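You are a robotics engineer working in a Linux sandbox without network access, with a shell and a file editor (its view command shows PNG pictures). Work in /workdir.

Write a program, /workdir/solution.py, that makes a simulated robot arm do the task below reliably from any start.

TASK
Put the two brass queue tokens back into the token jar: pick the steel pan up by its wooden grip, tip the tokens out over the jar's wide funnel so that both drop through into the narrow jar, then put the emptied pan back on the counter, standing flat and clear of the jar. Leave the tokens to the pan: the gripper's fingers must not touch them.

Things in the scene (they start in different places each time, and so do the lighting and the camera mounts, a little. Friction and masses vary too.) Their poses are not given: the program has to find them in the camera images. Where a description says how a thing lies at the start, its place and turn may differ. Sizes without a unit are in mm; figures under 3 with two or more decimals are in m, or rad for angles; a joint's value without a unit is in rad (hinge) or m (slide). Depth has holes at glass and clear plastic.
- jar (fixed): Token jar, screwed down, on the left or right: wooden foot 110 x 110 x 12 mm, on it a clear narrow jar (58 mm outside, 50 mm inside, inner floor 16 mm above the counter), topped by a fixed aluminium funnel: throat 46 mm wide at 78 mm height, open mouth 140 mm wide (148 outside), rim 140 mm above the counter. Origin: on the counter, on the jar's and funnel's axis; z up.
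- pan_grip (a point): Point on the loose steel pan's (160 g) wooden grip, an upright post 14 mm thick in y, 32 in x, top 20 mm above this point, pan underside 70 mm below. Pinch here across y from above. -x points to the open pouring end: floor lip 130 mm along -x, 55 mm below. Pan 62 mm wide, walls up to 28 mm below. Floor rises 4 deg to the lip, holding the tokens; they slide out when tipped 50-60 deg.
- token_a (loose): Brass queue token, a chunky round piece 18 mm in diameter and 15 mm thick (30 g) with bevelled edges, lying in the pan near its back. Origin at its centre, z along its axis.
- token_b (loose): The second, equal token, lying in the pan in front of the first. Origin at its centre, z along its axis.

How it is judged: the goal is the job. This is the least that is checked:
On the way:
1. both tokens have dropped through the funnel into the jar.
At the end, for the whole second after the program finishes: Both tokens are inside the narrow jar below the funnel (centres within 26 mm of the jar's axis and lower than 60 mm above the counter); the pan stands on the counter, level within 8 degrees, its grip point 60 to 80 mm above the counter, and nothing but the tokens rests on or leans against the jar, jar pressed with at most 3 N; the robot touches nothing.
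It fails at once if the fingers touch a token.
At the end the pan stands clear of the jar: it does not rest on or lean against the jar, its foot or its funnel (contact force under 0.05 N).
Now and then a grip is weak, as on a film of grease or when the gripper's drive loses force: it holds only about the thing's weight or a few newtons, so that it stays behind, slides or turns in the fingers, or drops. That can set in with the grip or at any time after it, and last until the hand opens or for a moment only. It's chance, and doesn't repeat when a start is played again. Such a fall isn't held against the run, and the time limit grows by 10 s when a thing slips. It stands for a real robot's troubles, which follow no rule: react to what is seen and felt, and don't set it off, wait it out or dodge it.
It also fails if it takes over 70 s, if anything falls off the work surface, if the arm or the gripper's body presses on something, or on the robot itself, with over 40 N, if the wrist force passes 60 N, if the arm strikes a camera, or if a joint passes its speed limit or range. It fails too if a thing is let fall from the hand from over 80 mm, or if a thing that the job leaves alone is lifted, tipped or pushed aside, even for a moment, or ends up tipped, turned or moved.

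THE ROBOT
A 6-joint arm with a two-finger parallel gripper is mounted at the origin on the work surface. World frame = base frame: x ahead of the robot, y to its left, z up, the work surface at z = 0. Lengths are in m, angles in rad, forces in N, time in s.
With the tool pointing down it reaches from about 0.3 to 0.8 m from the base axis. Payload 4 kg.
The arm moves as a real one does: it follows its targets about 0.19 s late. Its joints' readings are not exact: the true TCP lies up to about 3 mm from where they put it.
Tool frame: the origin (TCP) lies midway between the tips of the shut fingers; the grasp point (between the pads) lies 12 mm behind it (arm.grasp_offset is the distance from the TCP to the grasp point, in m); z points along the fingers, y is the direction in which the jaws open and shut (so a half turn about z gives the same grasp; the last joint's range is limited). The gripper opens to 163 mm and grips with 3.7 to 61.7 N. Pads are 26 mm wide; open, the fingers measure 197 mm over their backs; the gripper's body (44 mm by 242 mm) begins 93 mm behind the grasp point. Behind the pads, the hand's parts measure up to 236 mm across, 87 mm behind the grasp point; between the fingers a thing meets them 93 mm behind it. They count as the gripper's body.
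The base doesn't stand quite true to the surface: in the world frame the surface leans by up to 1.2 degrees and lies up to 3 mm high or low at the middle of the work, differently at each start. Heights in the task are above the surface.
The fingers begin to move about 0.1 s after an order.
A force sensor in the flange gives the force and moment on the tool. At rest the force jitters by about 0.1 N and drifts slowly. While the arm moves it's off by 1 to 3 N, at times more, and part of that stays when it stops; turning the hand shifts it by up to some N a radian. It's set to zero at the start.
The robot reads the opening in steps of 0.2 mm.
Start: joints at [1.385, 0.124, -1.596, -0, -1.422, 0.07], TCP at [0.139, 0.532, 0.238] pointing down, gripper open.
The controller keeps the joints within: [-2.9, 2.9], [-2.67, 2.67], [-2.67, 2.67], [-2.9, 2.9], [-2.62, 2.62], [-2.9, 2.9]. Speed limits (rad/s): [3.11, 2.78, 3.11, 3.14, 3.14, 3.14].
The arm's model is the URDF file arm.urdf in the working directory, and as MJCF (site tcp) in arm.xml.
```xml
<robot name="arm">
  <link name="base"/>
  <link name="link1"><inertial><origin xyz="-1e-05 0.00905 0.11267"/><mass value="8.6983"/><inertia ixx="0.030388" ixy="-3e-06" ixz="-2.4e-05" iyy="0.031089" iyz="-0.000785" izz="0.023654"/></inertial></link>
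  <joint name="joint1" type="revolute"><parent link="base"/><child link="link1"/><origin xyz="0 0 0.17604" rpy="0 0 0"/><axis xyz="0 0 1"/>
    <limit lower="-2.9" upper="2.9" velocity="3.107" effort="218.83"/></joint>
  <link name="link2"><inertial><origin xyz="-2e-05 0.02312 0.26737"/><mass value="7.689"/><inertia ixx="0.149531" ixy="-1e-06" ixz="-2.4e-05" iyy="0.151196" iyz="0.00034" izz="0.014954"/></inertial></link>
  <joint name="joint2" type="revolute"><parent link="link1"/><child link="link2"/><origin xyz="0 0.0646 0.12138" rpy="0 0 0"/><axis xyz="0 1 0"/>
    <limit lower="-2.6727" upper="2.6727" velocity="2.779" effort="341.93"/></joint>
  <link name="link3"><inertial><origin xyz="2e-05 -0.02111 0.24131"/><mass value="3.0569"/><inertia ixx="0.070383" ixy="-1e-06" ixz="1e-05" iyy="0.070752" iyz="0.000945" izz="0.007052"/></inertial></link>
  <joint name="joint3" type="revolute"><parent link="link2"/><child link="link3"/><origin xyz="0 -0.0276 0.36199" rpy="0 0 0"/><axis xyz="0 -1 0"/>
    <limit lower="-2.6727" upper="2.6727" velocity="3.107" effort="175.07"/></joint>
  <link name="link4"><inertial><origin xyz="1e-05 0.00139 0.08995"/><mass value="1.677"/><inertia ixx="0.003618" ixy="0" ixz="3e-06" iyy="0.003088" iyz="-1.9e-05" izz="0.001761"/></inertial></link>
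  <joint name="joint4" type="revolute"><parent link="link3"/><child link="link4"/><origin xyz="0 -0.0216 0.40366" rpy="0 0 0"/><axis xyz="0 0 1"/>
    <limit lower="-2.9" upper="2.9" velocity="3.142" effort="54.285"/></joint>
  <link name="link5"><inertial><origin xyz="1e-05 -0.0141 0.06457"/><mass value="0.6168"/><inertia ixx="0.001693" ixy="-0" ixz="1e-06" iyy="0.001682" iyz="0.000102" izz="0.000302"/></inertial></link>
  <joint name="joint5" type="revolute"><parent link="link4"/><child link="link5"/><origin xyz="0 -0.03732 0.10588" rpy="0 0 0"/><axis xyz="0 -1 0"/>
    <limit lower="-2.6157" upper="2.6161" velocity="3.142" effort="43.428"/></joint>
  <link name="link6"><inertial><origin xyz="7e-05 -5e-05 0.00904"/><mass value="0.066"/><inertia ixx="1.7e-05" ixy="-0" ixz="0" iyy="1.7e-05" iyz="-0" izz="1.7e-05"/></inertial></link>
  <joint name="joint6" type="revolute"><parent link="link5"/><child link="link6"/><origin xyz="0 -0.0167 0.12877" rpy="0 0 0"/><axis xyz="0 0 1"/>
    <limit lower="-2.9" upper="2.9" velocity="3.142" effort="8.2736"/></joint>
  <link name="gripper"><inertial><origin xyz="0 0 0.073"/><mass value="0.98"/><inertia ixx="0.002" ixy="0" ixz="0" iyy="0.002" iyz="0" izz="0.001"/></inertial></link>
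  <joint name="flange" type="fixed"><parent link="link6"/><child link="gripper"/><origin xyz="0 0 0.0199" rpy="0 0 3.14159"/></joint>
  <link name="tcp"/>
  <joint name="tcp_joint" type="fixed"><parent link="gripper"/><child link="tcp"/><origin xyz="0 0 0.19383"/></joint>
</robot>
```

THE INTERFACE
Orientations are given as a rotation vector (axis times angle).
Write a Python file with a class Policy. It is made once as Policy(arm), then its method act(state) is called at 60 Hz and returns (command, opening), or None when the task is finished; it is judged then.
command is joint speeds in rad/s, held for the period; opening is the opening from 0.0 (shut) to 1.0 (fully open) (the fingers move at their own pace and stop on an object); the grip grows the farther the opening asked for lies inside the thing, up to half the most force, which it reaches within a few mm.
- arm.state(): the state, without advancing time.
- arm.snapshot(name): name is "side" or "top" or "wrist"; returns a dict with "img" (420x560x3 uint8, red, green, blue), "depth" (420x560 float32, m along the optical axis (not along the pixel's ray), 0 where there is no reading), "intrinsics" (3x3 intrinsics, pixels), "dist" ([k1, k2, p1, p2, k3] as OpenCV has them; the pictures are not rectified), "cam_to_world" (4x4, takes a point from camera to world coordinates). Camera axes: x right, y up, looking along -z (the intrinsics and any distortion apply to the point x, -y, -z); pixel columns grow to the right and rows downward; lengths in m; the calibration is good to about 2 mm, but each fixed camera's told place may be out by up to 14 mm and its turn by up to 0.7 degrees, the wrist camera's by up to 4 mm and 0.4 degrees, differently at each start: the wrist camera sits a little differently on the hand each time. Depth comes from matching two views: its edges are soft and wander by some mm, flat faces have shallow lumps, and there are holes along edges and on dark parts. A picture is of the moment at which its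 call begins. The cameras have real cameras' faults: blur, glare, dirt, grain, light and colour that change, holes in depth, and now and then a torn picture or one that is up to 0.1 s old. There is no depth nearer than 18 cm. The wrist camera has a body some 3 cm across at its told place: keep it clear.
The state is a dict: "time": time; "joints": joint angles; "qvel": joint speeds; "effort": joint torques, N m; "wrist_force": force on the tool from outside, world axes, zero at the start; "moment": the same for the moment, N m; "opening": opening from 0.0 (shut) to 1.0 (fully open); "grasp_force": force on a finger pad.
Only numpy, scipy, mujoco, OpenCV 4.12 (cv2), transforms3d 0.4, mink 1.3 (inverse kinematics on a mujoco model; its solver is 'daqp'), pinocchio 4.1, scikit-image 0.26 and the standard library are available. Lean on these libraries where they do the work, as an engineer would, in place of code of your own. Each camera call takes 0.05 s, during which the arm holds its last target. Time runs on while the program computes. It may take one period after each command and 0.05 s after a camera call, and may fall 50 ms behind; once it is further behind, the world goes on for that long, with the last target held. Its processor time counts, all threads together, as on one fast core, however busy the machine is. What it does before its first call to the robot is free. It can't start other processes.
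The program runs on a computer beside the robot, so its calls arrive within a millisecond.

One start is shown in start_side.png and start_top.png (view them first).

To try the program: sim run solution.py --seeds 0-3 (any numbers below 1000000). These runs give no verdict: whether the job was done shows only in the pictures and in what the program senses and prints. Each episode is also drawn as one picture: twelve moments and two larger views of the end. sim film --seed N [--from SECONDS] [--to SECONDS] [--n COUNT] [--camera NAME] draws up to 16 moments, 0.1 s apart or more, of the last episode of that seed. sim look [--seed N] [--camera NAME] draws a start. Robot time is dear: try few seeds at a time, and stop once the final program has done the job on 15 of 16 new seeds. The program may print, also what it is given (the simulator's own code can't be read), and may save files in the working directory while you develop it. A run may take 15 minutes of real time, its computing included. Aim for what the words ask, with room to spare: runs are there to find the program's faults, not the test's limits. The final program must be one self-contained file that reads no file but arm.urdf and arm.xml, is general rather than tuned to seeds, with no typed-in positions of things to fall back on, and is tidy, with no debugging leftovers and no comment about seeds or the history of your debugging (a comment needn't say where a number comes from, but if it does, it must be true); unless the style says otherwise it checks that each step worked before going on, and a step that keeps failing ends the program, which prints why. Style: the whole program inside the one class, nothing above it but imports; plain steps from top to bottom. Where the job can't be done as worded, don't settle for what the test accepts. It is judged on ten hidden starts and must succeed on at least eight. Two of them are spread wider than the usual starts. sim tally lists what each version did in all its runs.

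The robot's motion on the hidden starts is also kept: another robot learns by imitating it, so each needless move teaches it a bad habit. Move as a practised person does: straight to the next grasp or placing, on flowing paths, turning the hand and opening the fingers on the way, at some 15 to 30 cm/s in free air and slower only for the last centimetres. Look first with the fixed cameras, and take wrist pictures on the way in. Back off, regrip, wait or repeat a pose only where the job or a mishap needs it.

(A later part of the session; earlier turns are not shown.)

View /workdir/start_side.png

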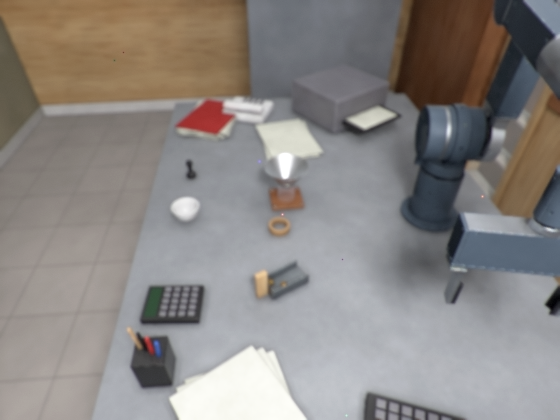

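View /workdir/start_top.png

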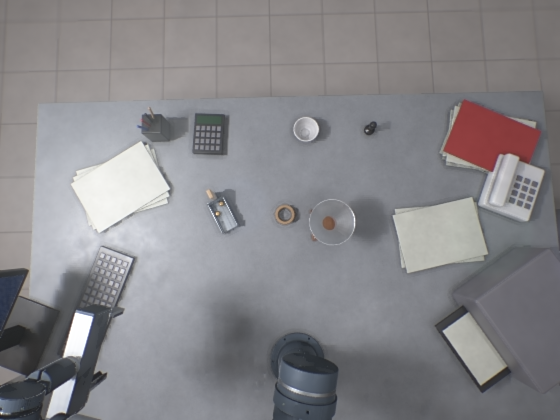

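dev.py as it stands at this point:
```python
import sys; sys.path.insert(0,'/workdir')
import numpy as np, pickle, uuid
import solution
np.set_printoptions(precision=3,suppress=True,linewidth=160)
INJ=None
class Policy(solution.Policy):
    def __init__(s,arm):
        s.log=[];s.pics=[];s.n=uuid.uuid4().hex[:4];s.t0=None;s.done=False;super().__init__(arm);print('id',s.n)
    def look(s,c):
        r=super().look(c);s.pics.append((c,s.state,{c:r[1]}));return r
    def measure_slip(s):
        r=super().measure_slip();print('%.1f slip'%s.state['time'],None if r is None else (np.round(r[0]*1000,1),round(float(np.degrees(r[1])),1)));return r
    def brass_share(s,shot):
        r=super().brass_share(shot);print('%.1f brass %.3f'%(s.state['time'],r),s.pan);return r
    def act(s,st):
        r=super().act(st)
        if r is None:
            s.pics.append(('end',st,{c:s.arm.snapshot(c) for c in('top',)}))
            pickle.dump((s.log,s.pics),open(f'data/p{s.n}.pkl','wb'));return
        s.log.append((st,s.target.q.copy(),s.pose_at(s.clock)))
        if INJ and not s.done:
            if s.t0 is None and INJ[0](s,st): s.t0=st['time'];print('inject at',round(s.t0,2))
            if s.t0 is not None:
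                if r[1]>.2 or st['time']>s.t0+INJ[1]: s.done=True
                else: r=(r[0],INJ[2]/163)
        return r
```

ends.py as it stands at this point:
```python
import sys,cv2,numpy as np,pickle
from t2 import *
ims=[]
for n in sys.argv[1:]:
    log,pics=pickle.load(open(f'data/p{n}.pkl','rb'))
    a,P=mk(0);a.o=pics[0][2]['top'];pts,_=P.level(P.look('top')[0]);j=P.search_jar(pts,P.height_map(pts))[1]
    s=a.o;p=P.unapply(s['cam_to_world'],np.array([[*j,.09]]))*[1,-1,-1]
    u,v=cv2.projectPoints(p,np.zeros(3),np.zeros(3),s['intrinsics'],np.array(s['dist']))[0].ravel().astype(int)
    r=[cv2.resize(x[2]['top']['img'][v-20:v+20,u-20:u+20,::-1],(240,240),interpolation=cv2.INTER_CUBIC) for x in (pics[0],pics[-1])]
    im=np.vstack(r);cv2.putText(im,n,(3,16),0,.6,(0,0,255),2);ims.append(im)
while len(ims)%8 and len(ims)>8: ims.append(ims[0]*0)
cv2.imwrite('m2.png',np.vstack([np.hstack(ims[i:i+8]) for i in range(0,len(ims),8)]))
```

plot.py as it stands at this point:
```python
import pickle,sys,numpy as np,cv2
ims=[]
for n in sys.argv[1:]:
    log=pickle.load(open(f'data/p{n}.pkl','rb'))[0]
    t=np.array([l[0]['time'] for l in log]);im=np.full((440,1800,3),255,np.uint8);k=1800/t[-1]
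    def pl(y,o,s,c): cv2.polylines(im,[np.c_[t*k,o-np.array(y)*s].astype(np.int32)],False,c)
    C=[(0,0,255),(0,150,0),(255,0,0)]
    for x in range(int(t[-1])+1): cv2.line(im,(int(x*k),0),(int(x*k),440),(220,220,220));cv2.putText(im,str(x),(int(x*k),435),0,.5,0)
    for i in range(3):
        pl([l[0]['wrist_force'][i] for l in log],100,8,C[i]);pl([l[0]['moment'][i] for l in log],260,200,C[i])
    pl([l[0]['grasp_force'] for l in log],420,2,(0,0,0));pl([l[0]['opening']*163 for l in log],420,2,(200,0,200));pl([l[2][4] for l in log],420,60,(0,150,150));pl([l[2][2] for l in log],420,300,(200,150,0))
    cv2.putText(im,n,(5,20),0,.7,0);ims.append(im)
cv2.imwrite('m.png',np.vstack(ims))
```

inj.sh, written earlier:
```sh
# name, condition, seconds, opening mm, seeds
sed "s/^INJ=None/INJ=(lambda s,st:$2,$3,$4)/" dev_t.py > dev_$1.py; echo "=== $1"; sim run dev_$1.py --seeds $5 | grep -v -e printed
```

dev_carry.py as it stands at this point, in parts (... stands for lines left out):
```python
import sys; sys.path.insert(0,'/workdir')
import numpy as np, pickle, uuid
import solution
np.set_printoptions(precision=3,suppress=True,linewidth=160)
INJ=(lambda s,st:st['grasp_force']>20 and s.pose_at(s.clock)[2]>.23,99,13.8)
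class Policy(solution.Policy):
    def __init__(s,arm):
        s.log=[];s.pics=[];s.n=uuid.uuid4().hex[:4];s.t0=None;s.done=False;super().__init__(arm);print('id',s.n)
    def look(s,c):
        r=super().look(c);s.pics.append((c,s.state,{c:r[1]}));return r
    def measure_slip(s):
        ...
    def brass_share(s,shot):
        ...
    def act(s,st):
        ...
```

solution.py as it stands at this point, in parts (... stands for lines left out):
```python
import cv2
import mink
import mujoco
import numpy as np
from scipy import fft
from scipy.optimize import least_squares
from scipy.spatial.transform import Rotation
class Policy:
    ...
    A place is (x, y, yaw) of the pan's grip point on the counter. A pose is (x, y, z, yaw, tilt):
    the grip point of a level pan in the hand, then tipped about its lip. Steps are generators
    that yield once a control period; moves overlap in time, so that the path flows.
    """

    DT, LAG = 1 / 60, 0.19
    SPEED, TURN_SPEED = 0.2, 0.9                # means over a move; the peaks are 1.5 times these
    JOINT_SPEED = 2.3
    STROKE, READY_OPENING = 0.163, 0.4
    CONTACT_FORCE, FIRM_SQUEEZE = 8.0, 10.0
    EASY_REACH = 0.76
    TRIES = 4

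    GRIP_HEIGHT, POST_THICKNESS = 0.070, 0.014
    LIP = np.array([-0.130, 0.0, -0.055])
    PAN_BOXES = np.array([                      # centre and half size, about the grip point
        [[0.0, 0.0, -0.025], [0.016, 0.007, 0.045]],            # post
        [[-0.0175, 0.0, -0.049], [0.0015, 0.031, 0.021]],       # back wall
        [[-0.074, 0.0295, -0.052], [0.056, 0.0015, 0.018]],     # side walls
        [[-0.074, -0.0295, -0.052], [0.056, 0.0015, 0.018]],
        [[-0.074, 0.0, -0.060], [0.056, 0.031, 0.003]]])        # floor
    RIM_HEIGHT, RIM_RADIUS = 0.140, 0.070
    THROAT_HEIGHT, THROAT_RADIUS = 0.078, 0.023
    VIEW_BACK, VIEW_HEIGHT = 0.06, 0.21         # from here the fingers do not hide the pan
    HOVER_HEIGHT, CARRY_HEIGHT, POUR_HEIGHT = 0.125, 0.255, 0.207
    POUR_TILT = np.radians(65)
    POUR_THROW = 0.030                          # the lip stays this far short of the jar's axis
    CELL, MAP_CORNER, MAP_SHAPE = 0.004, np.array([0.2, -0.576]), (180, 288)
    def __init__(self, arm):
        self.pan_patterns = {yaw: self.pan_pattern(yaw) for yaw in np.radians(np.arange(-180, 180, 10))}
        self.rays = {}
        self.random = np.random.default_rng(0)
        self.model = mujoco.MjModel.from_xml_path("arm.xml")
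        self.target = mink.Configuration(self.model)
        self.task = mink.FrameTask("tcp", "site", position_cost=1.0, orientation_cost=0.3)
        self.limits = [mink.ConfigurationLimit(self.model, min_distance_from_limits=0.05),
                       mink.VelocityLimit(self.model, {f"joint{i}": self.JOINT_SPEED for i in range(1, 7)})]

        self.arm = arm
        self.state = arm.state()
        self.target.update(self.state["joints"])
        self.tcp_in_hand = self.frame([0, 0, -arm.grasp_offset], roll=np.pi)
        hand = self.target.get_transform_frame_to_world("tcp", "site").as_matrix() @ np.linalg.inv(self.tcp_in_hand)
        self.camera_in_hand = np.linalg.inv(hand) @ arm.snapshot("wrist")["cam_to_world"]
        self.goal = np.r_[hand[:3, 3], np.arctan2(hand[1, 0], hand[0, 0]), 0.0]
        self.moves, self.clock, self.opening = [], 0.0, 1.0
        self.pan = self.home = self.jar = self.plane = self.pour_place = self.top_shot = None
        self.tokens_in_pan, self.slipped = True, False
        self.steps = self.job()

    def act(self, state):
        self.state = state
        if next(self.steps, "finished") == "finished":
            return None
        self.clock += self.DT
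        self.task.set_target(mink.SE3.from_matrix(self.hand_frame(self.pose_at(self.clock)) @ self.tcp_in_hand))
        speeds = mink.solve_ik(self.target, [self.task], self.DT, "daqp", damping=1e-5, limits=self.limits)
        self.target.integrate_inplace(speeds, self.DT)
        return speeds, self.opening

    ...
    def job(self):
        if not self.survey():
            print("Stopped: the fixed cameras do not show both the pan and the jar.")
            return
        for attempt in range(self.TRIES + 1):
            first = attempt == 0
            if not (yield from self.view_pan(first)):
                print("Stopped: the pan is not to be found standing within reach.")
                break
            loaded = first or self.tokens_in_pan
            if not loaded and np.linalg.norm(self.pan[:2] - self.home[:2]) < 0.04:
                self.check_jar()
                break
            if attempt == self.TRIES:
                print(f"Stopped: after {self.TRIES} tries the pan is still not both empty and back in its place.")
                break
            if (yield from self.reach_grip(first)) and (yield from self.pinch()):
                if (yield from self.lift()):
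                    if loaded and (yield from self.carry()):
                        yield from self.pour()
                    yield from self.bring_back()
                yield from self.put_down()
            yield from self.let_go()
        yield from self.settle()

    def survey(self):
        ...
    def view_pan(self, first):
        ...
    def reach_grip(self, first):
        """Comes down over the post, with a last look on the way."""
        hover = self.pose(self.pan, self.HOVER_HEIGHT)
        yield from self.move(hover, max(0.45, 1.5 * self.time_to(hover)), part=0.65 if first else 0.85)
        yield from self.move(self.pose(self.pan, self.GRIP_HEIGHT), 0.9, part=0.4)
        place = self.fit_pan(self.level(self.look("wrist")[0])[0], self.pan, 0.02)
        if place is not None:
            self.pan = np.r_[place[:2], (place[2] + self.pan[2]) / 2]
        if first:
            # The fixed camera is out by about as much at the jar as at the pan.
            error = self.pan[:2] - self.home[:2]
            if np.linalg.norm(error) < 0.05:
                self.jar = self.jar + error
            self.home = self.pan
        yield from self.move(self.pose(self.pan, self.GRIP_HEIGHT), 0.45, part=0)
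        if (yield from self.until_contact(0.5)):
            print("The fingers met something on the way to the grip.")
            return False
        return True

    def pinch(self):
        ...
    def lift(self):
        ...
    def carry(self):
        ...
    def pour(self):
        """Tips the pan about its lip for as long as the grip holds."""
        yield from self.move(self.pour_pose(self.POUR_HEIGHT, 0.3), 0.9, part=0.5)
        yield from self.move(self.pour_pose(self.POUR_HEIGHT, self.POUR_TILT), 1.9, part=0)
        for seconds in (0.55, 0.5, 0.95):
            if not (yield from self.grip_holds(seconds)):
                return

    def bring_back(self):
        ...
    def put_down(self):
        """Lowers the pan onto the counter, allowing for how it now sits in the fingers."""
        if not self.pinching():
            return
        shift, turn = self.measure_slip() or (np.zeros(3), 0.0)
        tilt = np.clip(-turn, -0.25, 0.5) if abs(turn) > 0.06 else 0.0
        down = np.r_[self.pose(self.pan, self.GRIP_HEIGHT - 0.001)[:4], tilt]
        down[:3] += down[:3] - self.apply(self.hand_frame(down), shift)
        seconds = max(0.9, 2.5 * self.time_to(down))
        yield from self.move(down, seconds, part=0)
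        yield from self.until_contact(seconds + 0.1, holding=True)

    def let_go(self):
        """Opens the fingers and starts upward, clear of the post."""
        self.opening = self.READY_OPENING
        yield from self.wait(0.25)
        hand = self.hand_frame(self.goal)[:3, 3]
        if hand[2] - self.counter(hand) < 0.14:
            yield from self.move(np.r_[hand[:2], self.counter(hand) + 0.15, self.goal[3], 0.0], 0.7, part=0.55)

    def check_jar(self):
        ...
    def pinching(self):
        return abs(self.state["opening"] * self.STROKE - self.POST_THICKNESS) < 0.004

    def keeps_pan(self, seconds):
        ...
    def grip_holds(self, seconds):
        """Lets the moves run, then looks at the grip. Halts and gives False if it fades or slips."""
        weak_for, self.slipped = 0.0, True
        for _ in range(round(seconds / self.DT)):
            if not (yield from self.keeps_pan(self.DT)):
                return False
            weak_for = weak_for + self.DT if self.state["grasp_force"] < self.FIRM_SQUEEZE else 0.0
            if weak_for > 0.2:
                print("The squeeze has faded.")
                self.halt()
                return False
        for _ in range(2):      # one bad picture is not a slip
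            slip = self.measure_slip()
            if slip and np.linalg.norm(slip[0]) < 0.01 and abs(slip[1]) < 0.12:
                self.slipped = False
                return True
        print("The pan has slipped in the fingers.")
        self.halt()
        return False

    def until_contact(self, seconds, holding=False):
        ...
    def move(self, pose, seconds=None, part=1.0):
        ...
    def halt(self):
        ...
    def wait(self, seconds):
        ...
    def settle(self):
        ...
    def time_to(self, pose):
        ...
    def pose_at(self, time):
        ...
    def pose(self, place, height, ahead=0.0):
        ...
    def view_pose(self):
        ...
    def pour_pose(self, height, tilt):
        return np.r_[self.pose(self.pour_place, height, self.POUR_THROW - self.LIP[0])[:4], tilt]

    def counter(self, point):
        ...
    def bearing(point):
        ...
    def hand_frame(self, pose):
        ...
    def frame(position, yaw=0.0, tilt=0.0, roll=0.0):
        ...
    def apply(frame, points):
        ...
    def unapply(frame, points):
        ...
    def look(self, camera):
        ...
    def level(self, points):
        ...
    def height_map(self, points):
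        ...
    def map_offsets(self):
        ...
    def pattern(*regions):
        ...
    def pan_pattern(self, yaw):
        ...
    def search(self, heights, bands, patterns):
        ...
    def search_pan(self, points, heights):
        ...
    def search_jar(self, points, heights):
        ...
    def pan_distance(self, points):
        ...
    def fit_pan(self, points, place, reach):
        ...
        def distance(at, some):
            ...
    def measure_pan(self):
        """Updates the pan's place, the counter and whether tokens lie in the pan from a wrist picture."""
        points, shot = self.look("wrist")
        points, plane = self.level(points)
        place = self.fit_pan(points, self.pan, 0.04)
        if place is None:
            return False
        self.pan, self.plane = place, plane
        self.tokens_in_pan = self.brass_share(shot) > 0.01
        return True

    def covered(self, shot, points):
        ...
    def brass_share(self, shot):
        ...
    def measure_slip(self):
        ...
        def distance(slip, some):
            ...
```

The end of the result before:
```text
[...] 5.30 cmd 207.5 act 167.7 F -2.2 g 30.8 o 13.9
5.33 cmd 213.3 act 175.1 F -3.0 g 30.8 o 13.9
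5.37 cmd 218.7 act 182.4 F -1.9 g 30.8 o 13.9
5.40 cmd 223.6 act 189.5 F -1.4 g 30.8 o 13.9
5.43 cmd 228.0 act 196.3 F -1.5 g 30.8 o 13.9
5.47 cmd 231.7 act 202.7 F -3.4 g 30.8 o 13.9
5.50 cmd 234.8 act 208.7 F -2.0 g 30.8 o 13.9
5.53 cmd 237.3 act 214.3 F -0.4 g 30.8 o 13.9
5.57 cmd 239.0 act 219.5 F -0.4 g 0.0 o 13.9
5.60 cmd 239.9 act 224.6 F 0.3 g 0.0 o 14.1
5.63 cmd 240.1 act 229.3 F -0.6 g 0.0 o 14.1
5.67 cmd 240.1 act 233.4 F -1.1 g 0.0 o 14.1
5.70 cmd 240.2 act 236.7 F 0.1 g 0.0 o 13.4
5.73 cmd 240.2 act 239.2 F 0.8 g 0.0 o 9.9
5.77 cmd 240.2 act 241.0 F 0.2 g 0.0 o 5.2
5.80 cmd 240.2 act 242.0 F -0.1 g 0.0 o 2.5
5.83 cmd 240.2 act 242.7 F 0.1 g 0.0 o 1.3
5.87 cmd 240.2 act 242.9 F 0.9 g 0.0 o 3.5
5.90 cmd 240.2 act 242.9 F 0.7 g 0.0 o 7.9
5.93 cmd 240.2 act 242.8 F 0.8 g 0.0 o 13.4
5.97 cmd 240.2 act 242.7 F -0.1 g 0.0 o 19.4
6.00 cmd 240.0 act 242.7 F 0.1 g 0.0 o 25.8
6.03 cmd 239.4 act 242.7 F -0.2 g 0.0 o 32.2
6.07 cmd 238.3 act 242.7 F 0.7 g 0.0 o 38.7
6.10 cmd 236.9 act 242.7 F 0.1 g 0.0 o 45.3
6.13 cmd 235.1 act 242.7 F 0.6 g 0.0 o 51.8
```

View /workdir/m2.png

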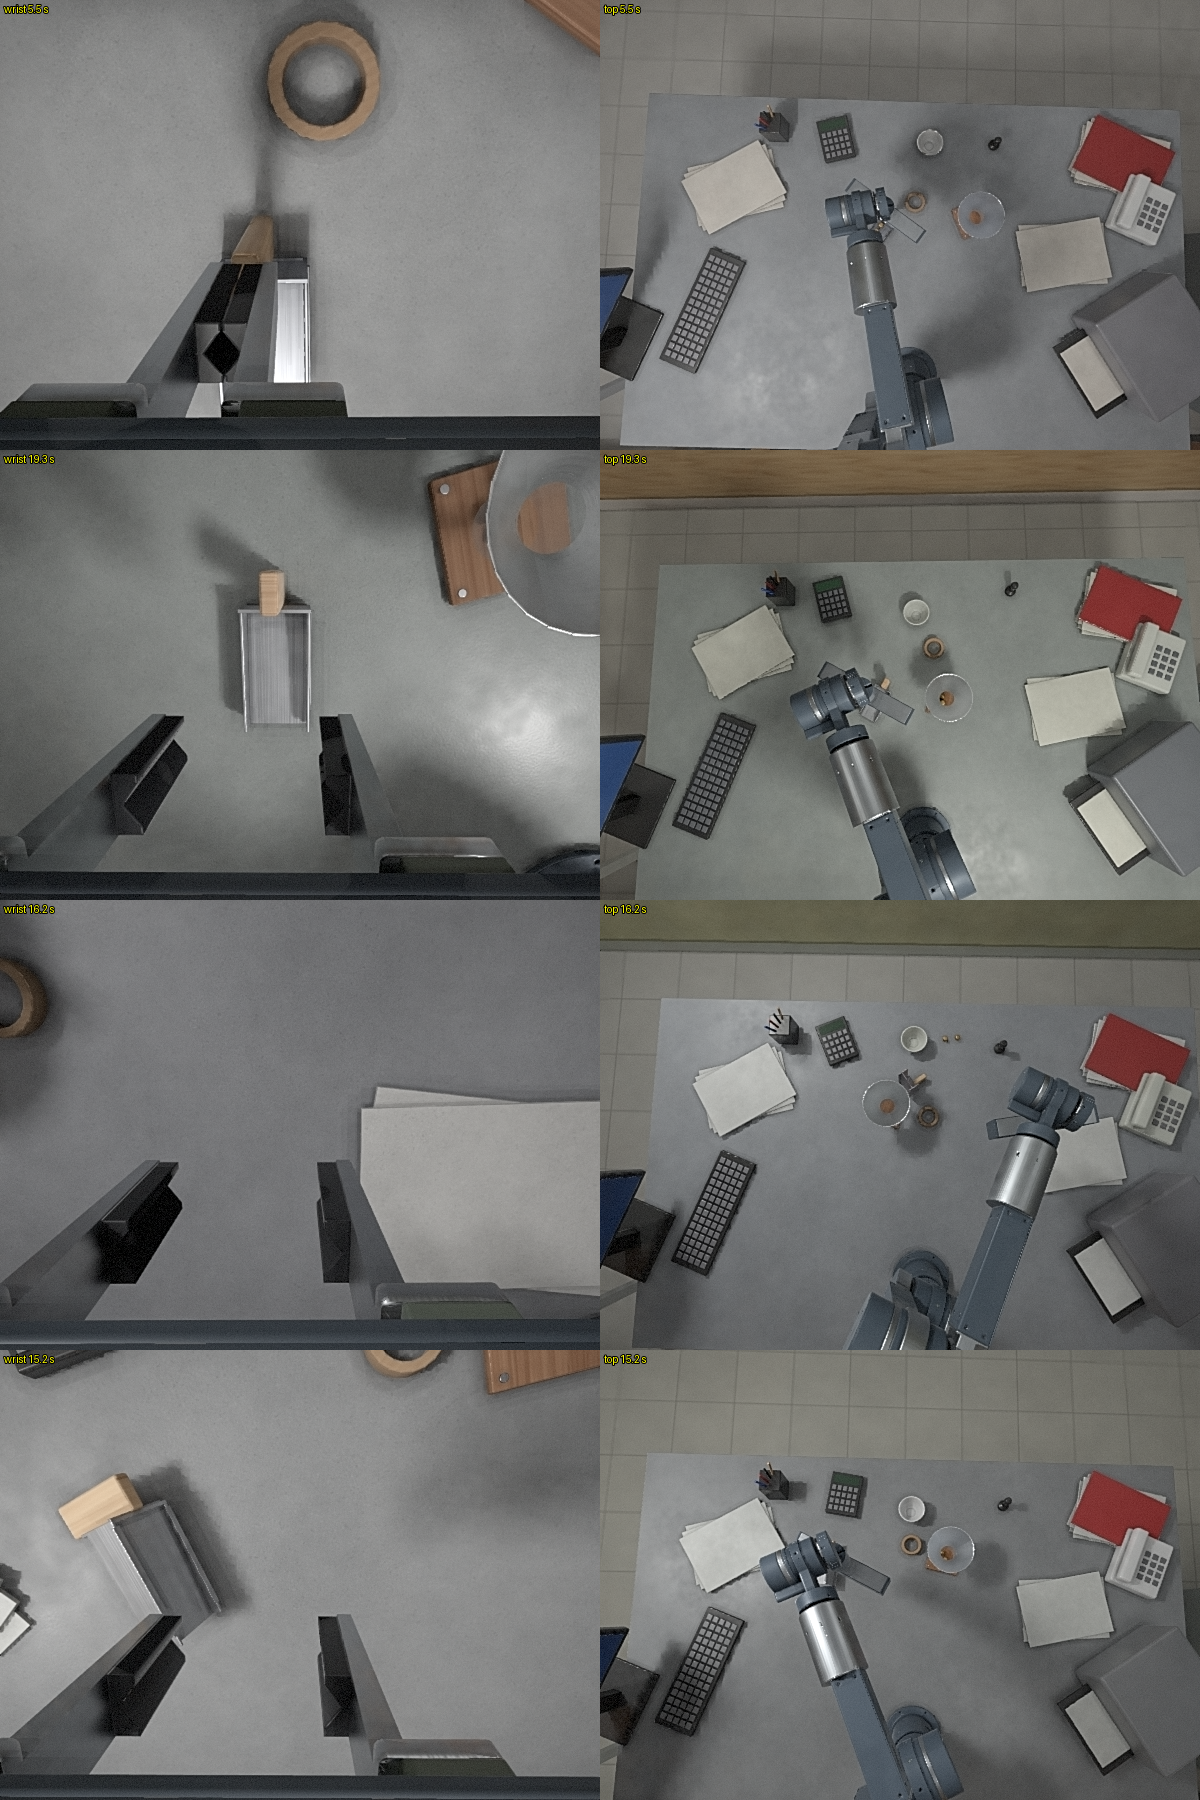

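```bash
cd /workdir; python - <<'E'
s=open('solution.py').read()
def rep(a,b):
    global s
    assert a in s,a
    s=s.replace(a,b)
a=s.index('        shift, turn = self.measure_slip() or');b=s.index('    def let_go')
s=s[:a]+'''        slip = self.measure_slip() or self.measure_slip()
        shift, turn = slip or (np.zeros(3), 0.0)
        tilt = np.clip(-turn, -0.25, 0.5) if abs(turn) > 0.06 else 0.0
        down = np.r_[self.pose(self.pan, self.GRIP_HEIGHT - 0.001)[:4], tilt]
        down[:3] += down[:3] - self.apply(self.hand_frame(down), shift)
        # The less is known of the pan's seat, the longer the last stretch on which the hand feels its way.
        doubt = 0.0 if self.seated(slip) else 0.012 if slip else 0.035
        near = down + [0, 0, doubt, 0, 0]
        seconds = max(0.9, 2.5 * self.time_to(near))
        yield from self.move(near, seconds, part=0)
        if not (yield from self.until_contact(seconds + (-0.15 if doubt else 0.1), holding=True)) and doubt:
            yield from self.move(down, doubt / self.FEELING_SPEED, part=0)
            yield from self.until_contact(doubt / self.FEELING_SPEED + 0.1, holding=True)

'''+s[b:]
rep("    JOINT_SPEED = 2.3\n","    FEELING_SPEED, JOINT_SPEED = 0.015, 2.3\n")
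rep('''        for _ in range(2):      # one bad picture is not a slip
            slip = self.measure_slip()
            if slip and np.linalg.norm(slip[0]) < 0.01 and abs(slip[1]) < 0.12:
                self.slipped = False
                return True
''','''        if self.seated(self.measure_slip()) or self.seated(self.measure_slip()):     # one bad picture is no slip
            self.slipped = False
            return True
''')
rep('''        return abs(self.state["opening"] * self.STROKE - self.POST_THICKNESS) < 0.004
''','''        felt = self.clock - self.last_squeeze < 0.2
        return felt and abs(self.state["opening"] * self.STROKE - self.POST_THICKNESS) < 0.004

    @staticmethod
    def seated(slip):
        return slip is not None and np.linalg.norm(slip[0]) < 0.01 and abs(slip[1]) < 0.12
''')
rep('''        self.state = state
''','''        self.state = state
        if state["grasp_force"] > 0.2:
            self.last_squeeze = self.clock
''')
rep("        self.tokens_in_pan, self.slipped = True, False\n","        self.tokens_in_pan, self.tipped, self.slipped, self.last_squeeze = True, False, False, -np.inf\n")
rep("loaded = first or self.tokens_in_pan","loaded = self.tokens_in_pan or not self.tipped")
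rep('''        for seconds in (0.55, 0.5, 0.95):
            if not (yield from self.grip_holds(seconds)):
                return
''','''        if (yield from self.grip_holds(0.55)) and (yield from self.grip_holds(0.5)):
            self.tipped = True
            yield from self.grip_holds(0.95)
''')
rep("self.brass_share(shot) > 0.01","self.brass_share(shot) > 0.005")
open('solution.py','w').write(s)
E
sh inj.sh behind "st['grasp_force']>20" 0.7 14.3 10;  sim run dev.py --seeds 12-23 | grep -v -e printed -e drawn > o1; python - <<'E'
import re
for l in open('/workdir/o1'):
    m=re.search(r'slip \(array\(\[(.*?)\]\), (.*)\)',l)
    print(('[%s|%s]'%(' '.join(m[1].replace(',',' ').split()[::2]),m[2])) if m else '\n'+l.strip()[-100:],end=' ')
E
```

```text
=== behind
seed 10: ran (18.92 s, 0.14 s of it while the program computed)
  peaks (forces smoothed over 0.04 s; joint_speed as a share of its limit): {'wrist_N': 3.16, 'joint_speed': 0.57}
    id 040d
    2.9 brass 0.077 [ 0.523  0.087 -0.614]
    inject at 4.58
    The squeeze has faded.
    5.0 slip None
    5.0 slip None
    6.5 brass 0.054 [ 0.525  0.088 -0.599]
    9.0 slip (array([-0.9,  0. , -1.6]), 0.1)
    10.2 slip (array([-0.5,  0. , -1.6]), -0.7)
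    11.2 slip (array([-0.6,  0. , -1.7]), -0.6)
    11.8 slip (array([-0.5,  0. , -1.6]), -0.7)
    12.8 slip (array([-0.5,  0. , -1.5]), -0.7)
    15.1 slip (array([-0.4,  0. , -1.6]), -1.0)
    17.2 brass 0.000 [ 0.526  0.088 -0.61 ]
    Finished: the pan is empty and back in its place, and brass shows in the jar.
seed 10 drawn, picture: /workdir/pics/film_40_10.png
1 run

seed 12: ran (16.4 s, 0.15 s of it while the program computed) 
s smoothed over 0.04 s; joint_speed as a share of its limit): {'wrist_N': 3.84, 'joint_speed': 0.49} 
id 55e7 
3.9 brass 0.084 [ 0.453 -0.215 -0.414] [-0.6 -2.6|4.5] [-0.2 -2.7|3.9] [-0.5 -2.6|4.1] [-0.9 -2.4|4.4] [-0.6 -2.7|3.8] [-0.2 -3.2|3.5] 
14.7 brass 0.000 [ 0.454 -0.215 -0.41 ] 
Finished: the pan is empty and back in its place, and brass shows in the jar. 
seed 13: ran (17.3 s, 0.12 s of it while the program computed) 
s smoothed over 0.04 s; joint_speed as a share of its limit): {'wrist_N': 3.28, 'joint_speed': 0.42} 
id c077 
4.1 brass 0.075 [ 0.558 -0.24  -0.547] [0.1 -2.5|-0.9] [0.1 -2.6|-0.9] [0.2 -2.7|-1.3] [-0. -2.3|-1.1] [-0.1 -2.3|-0.8] [0.4 -2.5|-1.5] 
15.6 brass 0.000 [ 0.557 -0.242 -0.542] 
Finished: the pan is empty and back in its place, and brass shows in the jar. 
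seed 14: ran (16.03 s, 0.18 s of it while the program computed) 
s smoothed over 0.04 s; joint_speed as a share of its limit): {'wrist_N': 3.89, 'joint_speed': 0.56} 
id 8694 
4.0 brass 0.074 [ 0.541 -0.155  0.239] [-1. -1.7|0.4] [-1.2 -0.7|0.8] [-0.9 -1.3|0.2] [-1.1 -1.4|0.2] [-1.3 -1.1|0.5] [-0.9 -1.4|0.2] 
14.3 brass 0.000 [ 0.543 -0.157  0.228] 
Finished: the pan is empty and back in its place, and brass shows in the jar. 
seed 15: ran (14.98 s, 0.15 s of it while the program computed) 
 smoothed over 0.04 s; joint_speed as a share of its limit): {'wrist_N': 14.32, 'joint_speed': 0.55} 
id f907 
2.6 brass 0.065 [ 0.499  0.166 -0.681] [0.1 -1.4|-1.0] [-0.2 -0.6|-0.5] [-0.1 -0.9|-0.6] [0. -1.2|-1.0] [-0.1 -1.2|-0.9] [-0.9 -0.4|0.5] 
13.3 brass 0.000 [ 0.502  0.168 -0.663] 
Finished: the pan is empty and back in its place, and brass shows in the jar. 
seed 16: ran (15.67 s) 
s smoothed over 0.04 s; joint_speed as a share of its limit): {'wrist_N': 3.11, 'joint_speed': 0.54} 
id e2fd 
3.6 brass 0.087 [ 0.488 -0.116  0.213] [-0.4 -1.4|-0.9] [-0.6 -0.9|-0.8] [-0.4 -1.3|-1.1] [-0.7 -1.2|-0.8] [-0.5 -1.2|-1.1] [-0.6 -1.1|-1.0] 
14.0 brass 0.000 [ 0.49  -0.116  0.213] 
Finished: the pan is empty and back in its place, and brass shows in the jar. 
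seed 17: ran (15.06 s, 0.12 s of it while the program computed) 
es smoothed over 0.04 s; joint_speed as a share of its limit): {'wrist_N': 3.68, 'joint_speed': 0.5} 
id c259 
3.0 brass 0.124 [ 0.609  0.124 -0.162] [-1.5 -1.6|0.6] [-1.5 -1.3|0.6] [-1.4 -1.2|0.4] [-1.1 -1.9|-0.1] [-1.5 -1.6|0.3] [-1. -1.9|-0.3] 
13.4 brass 0.001 [ 0.61   0.124 -0.162] 
Finished: the pan is empty and back in its place, and brass shows in the jar. 
seed 18: ran (15.98 s, 0.08 s of it while the program computed) 
s smoothed over 0.04 s; joint_speed as a share of its limit): {'wrist_N': 3.46, 'joint_speed': 0.53} 
id 6728 
3.9 brass 0.076 [ 0.579 -0.165 -0.179] [-1.1 -2.5|0.4] [-1.5 -1.7|0.9] [-1.2 -2.1|0.2] [-1.4 -1.3|0.6] [-1.2 -2.|0.1] [-1.6 -1.5|0.7] 
14.3 brass 0.000 [ 0.579 -0.166 -0.192] 
Finished: the pan is empty and back in its place, and brass shows in the jar. 
seed 19: ran (16.89 s, 0.11 s of it while the program computed) 
s smoothed over 0.04 s; joint_speed as a share of its limit): {'wrist_N': 3.77, 'joint_speed': 0.47} 
id 132b 
4.0 brass 0.088 [ 0.586 -0.194 -0.25 ] [-0.9 -1.9|0.6] [-1.3 -1.7|1.0] [-1.1 -1.4|0.6] [-1. -1.4|0.6] [-0.8 -1.5|0.3] [-1. -1.2|0.7] 
15.2 brass 0.000 [ 0.587 -0.192 -0.245] 
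Finished: the pan is empty and back in its place, and brass shows in the jar. 
seed 20: ran (16.08 s) 
es smoothed over 0.04 s; joint_speed as a share of its limit): {'wrist_N': 3.75, 'joint_speed': 0.5} 
id 344d 
4.0 brass 0.080 [ 0.598 -0.184 -0.039] [-1.1 -1.4|0.3] [-0.9 -1.6|0.1] [-1. -1.2|0.4] [-0.9 -1.6|-0.0] [-0.8 -1.6|-0.0] [-1.1 -1.2|0.4] 
14.4 brass 0.000 [ 0.599 -0.185 -0.035] 
Finished: the pan is empty and back in its place, and brass shows in the jar. 
seed 21: ran (15.02 s) 
s smoothed over 0.04 s; joint_speed as a share of its limit): {'wrist_N': 5.42, 'joint_speed': 0.58} 
id 6e8c 
2.7 brass 0.086 [ 0.601  0.174 -0.646] [-0.2 -0.4|-0.3] [-0.1 -0.7|-0.5] [-0.2 -0.4|-0.5] [-0.1 -0.9|-0.6] [-0. -1.|-0.8] [0.1 -1.|-0.8] 
13.3 brass 0.000 [ 0.6    0.173 -0.639] 
Finished: the pan is empty and back in its place, and brass shows in the jar. 
seed 22: ran (18.22 s, 0.16 s of it while the program computed) 
s smoothed over 0.04 s; joint_speed as a share of its limit): {'wrist_N': 3.58, 'joint_speed': 0.49} 
id 8d59 
4.4 brass 0.089 [ 0.535 -0.295 -0.215] [-1.3 -1.6|0.0] [-1. -2.|-0.5] [-1.1 -2.|-0.3] [-1.1 -2.2|-0.5] [-1. -2.5|-0.5] [-1.2 -1.7|-0.1] 
16.5 brass 0.000 [ 0.536 -0.296 -0.206] 
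Finished: the pan is empty and back in its place, and brass shows in the jar. 
seed 23: ran (15.27 s, 0.08 s of it while the program computed) 
s smoothed over 0.04 s; joint_speed as a share of its limit): {'wrist_N': 3.78, 'joint_speed': 0.46} 
id ff84 
2.7 brass 0.066 [ 0.516  0.131 -0.491] [-0.9 -1.2|0.6] [-0.7 -1.2|0.3] [-0.8 -1.2|0.5] [-1. -1.|0.5] [-0.9 -1.3|0.4] [-0.7 -1.8|0.2] 
13.6 brass 0.000 [ 0.516  0.131 -0.488] 
Finished: the pan is empty and back in its place, and brass shows in the jar. 
12 run
```

```bash
cd /workdir; python ends.py $(grep ' id ' o1 | awk '{print $2}'); python plot.py 55e7 f907; cat > spd.py <<'E'
import pickle,numpy as np,mujoco,sys,cv2
m=mujoco.MjModel.from_xml_path('arm.xml');D=mujoco.MjData(m)
def fk(q): D.qpos[:]=q;mujoco.mj_kinematics(m,D);return D.site_xpos[0].copy()
ims=[cv2.imread('m.png')]
for n in sys.argv[1:]:
    log,_=pickle.load(open(f'data/p{n}.pkl','rb'));t=np.array([l[0]['time'] for l in log]);X=np.array([fk(l[0]['joints']) for l in log]);Q=np.array([l[1] for l in log])
    v=np.linalg.norm(X[4:]-X[:-4],axis=1)/(t[4:]-t[:-4]);im=np.full((300,1800,3),255,np.uint8);k=1800/t[-1]
    for y in (.1,.2,.3,.4): cv2.line(im,(0,int(290-y*700)),(1800,int(290-y*700)),(200,200,200))
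    cv2.polylines(im,[np.c_[t[2:-2]*k,290-v*700].astype(np.int32)],False,(0,0,255));cv2.polylines(im,[np.c_[t*k,290-X[:,2]*700].astype(np.int32)],False,(255,0,0));ims.append(im)
    print(Q.min(0).round(2),Q.max(0).round(2))
cv2.imwrite('m.png',np.vstack(ims))
E
python spd.py 55e7 f907 8d59
```

View /workdir/m.png

View /workdir/m2.png

```text
[-0.37 -0.57 -2.24 -1.21 -1.48  0.03] [ 1.39  0.27 -1.41  0.   -1.06  2.06]
[-0.73 -0.09 -1.88 -0.   -1.48 -1.87] [ 1.39  0.43 -1.23  1.19 -1.06  1.18]
[-0.46 -0.52 -2.19 -1.25 -1.52 -0.28] [ 1.39  0.54 -1.09  0.   -1.09  2.05]
```

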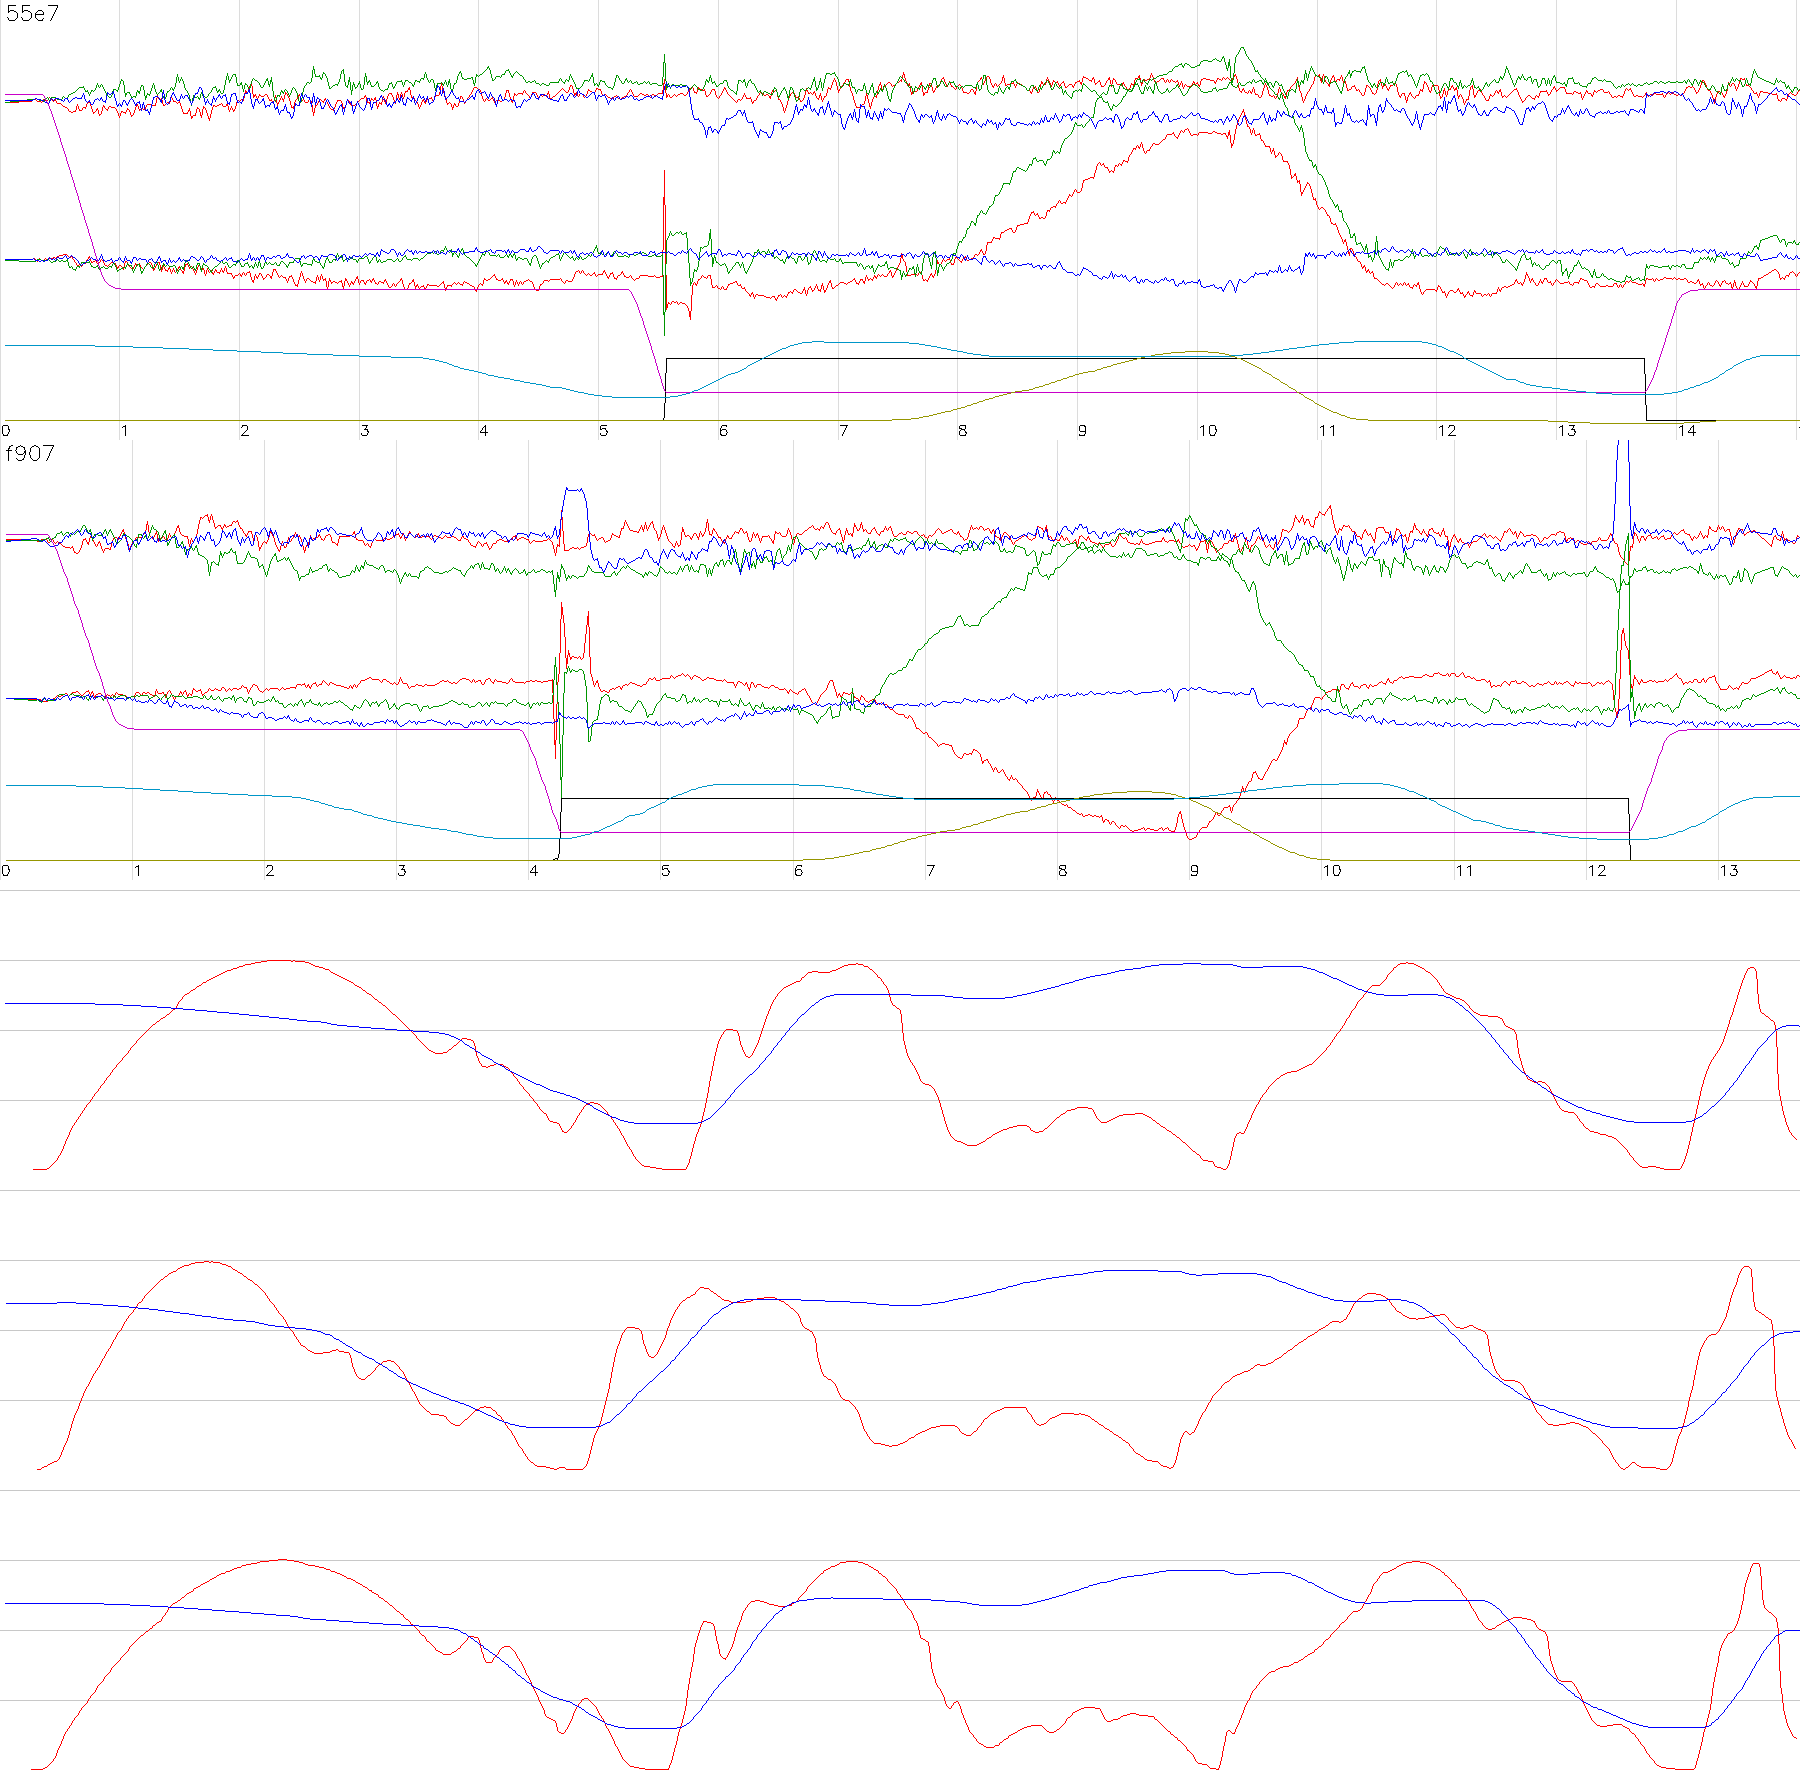

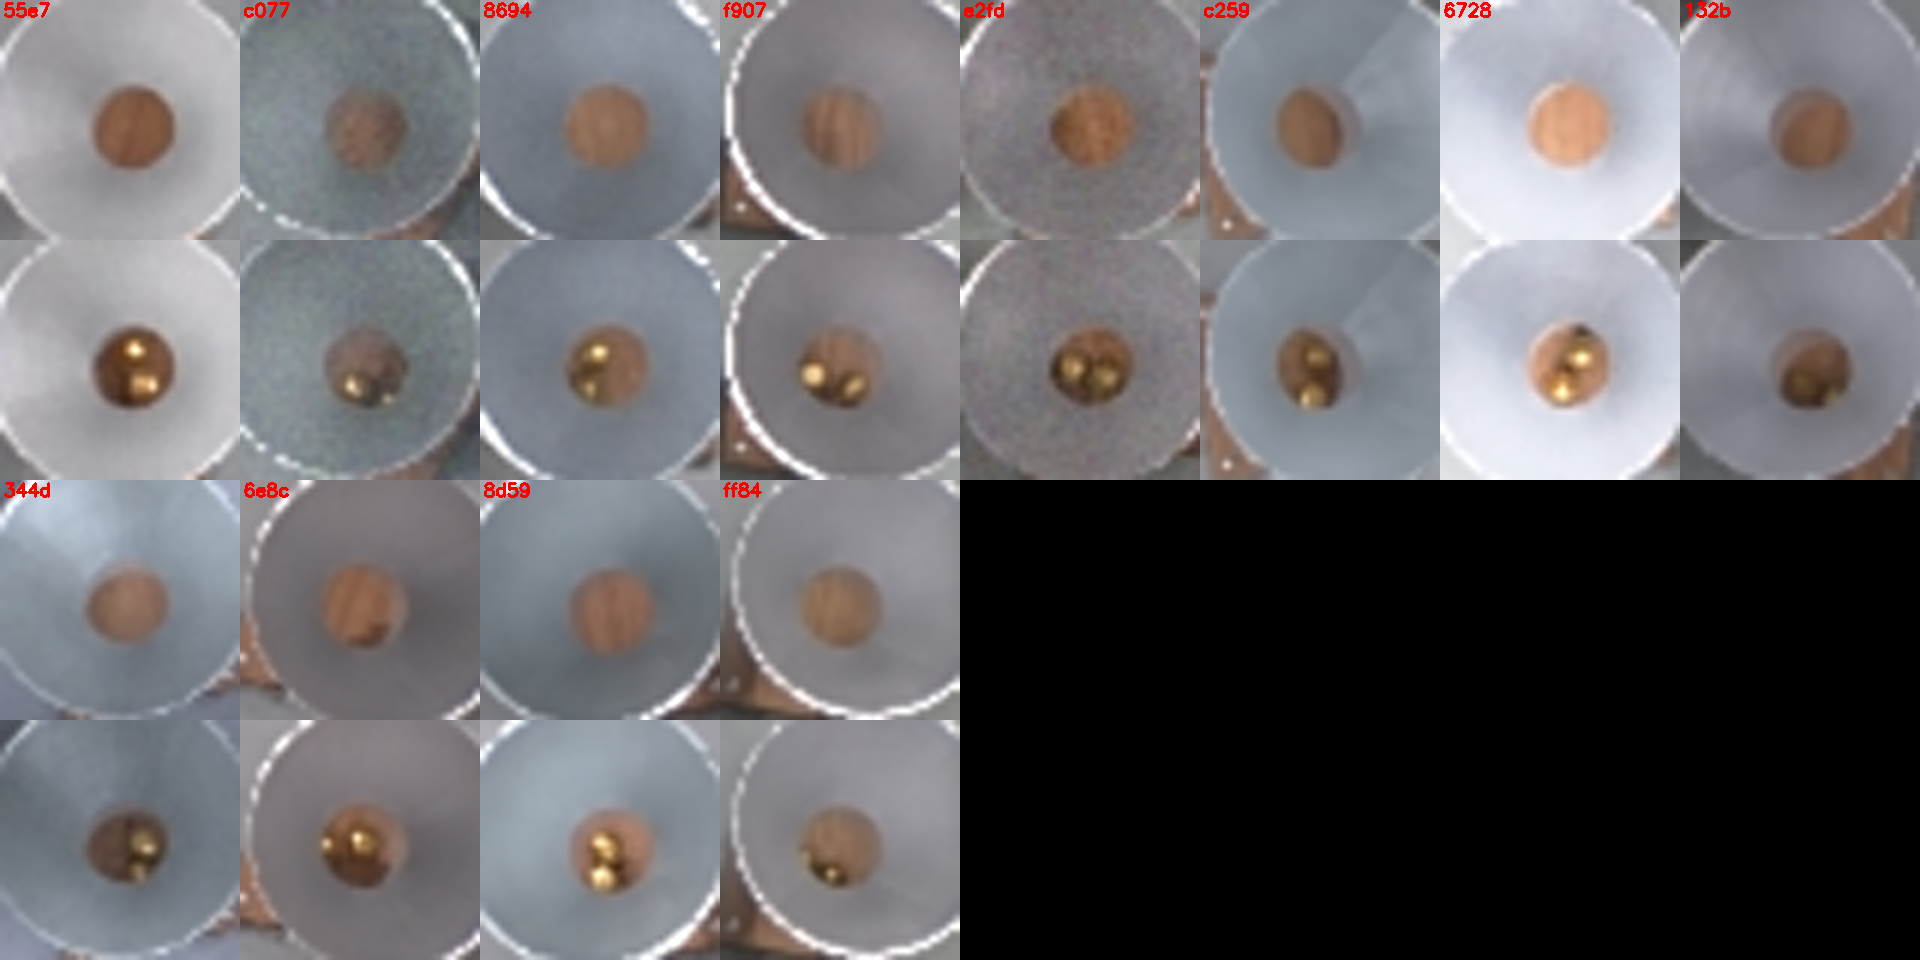

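```bash
cd /workdir; python - <<'E'
s=open('solution.py').read()
def rep(a,b):
    global s
    assert a in s,a
    s=s.replace(a,b)
rep("self.GRIP_HEIGHT - 0.001)","self.GRIP_HEIGHT)")
rep('''        if self.seated(self.measure_slip()) or self.seated(self.measure_slip()):     # one bad picture is no slip
            self.slipped = False
            return True
''','''        for _ in range(2):                      # one bad picture is no slip
            slip = self.measure_slip()
            if self.seated(slip):
                self.lip_error = self.apply(self.frame(slip[0], tilt=slip[1]), self.LIP) - self.LIP
                self.slipped = False
                return True
''')
rep('''        return np.r_[self.pose(self.pour_place, height, self.POUR_THROW - self.LIP[0])[:4], tilt]
''','''        pose = np.r_[self.pose(self.pour_place, height, self.POUR_THROW - self.LIP[0])[:4], tilt]
        pose[:3] -= self.apply(self.frame(np.zeros(3), pose[3], tilt), self.lip_error)
        return pose
''')
rep("        self.steps = self.job()\n","        self.lip_error = np.zeros(3)\n        self.steps = self.job()\n")
open('solution.py','w').write(s)
E
sh inj.sh carry "st['grasp_force']>20 and s.pose_at(s.clock)[2]>.23" 99 13.91 4 > o2 &
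sh inj.sh pour "s.pose_at(s.clock)[4]>.15" 99 13.9 3 > o3 &
sh inj.sh moment "st['grasp_force']>20 and s.pose_at(s.clock)[2]>.23" 0.14 14.0 5 > o4 &
sh inj.sh mompour "s.pose_at(s.clock)[4]>.8" 0.15 14.0 8 > o5; wait; cat o2 o3 o4 o5
```

```text
=== carry
seed 4: ran (24.16 s, 0.09 s of it while the program computed)
  peaks (forces smoothed over 0.04 s; joint_speed as a share of its limit): {'wrist_N': 3.54, 'joint_speed': 0.48}
    id f5bc
    2.9 brass 0.074 [ 0.609  0.141 -0.392]
    5.1 slip (array([-0.4, -0. , -1.9]), -0.3)
    inject at 5.58
    The squeeze has faded.
    8.3 slip (array([ 1.2, -0. , -5.4]), 36.3)
    11.1 brass 0.000 [ 0.611  0.14  -0.395]
    13.7 slip (array([ 0. , -0. , -2.3]), -0.9)
    15.1 slip (array([-0.3, -0. , -1.8]), -0.4)
    16.2 slip (array([-0.1, -0. , -1.9]), -0.9)
    16.7 slip (array([-0.2, -0. , -1.7]), -0.9)
    17.7 slip (array([-0.2, -0. , -1.7]), -0.8)
    20.3 slip (array([-0.2, -0. , -1.9]), -0.7)
    22.5 brass 0.000 [ 0.611  0.139 -0.391]
    Stopped: the pan is empty, but no token shows in the jar.
seed 4 drawn, picture: /workdir/pics/film_54_4.png
1 run
=== pour
seed 3: ran (26.56 s, 0.11 s of it while the program computed)
  peaks (forces smoothed over 0.04 s; joint_speed as a share of its limit): {'wrist_N': 3.51, 'joint_speed': 0.53}
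    id cf32
    4.4 brass 0.080 [ 0.541 -0.262  0.155]
    6.6 slip (array([-1.3, -0. , -1.9]), 1.0)
    7.8 slip (array([-1.5, -0. , -1.3]), 1.5)
    inject at 8.29
    The squeeze has faded.
    11.1 slip (array([-0.5, -0. , -2.6]), 10.7)
    13.9 brass 0.000 [ 0.542 -0.263  0.155]
    16.5 slip (array([-1.5, -0. , -2.1]), 1.1)
    17.7 slip (array([-1.7, -0. , -1.6]), 1.5)
    18.8 slip (array([-1.7, -0. , -1.8]), 1.3)
    19.3 slip (array([-1.4, -0. , -1.5]), 0.9)
    20.3 slip (array([-1.5, -0. , -1.6]), 1.0)
    22.7 slip (array([-1.4, -0. , -1.7]), 1.0)
    24.9 brass 0.000 [ 0.543 -0.262  0.162]
    Finished: the pan is empty and back in its place, and brass shows in the jar.
seed 3 drawn, picture: /workdir/pics/film_53_3.png
1 run
=== moment
seed 5: ran (26.99 s, 0.11 s of it while the program computed)
  peaks (forces smoothed over 0.04 s; joint_speed as a share of its limit): {'wrist_N': 6.34, 'joint_speed': 0.49}
    id 0ebb
    3.7 brass 0.088 [ 0.467 -0.152 -0.223]
    5.9 slip (array([-1.4, -0. , -1.9]), -0.1)
    inject at 6.34
    7.6 slip (array([ -2.5,  -0. , -11.9]), 11.2)
    7.6 slip (array([ -2.5,  -0. , -11.6]), 10.9)
    The pan has slipped in the fingers.
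    10.6 slip (array([ -2.4,  -0. , -11.8]), 11.0)
    13.3 brass 0.095 [ 0.47  -0.155 -0.213]
    15.9 slip (array([-0.7, -0. , -2. ]), -0.6)
    17.7 slip (array([-1.1, -0. , -1.4]), -0.0)
    18.7 slip (array([-1.1, -0. , -1.8]), -0.1)
    19.3 slip (array([-0.9, -0. , -1.4]), -0.2)
    20.3 slip (array([-1.4, -0. , -1.2]), 0.3)
    23.2 slip (array([-1.6, -0. , -0.5]), 0.8)
    25.3 brass 0.000 [ 0.469 -0.154 -0.215]
    Finished: the pan is empty and back in its place, and brass shows in the jar.
seed 5 drawn, picture: /workdir/pics/film_55_5.png
1 run
=== mompour
seed 8: ran (16.22 s, 0.1 s of it while the program computed)
  peaks (forces smoothed over 0.04 s; joint_speed as a share of its limit): {'wrist_N': 22.1, 'joint_speed': 0.47}
    id c0fa
    2.4 brass 0.075 [0.523 0.316 0.61 ]
    4.6 slip (array([-0.8, -0. , -1.7]), -0.1)
    6.0 slip (array([-0.5,  0. , -1.9]), -0.5)
    7.0 slip (array([-0.7,  0. , -1.7]), -0.2)
    7.6 slip (array([-0.4,  0. , -2. ]), -0.7)
    inject at 7.67
    8.6 slip (array([10.4,  0. , -8.4]), 4.0)
    8.6 slip (array([10.6,  0. , -7.1]), 4.5)
    The pan has slipped in the fingers.
    11.9 slip (array([10.,  0., -6.]), 5.5)
    14.5 brass 0.000 [0.495 0.297 0.61 ]
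    Finished: the pan is empty and back in its place, and brass shows in the jar.
seed 8 drawn, picture: /workdir/pics/film_56_8.png
1 run
```

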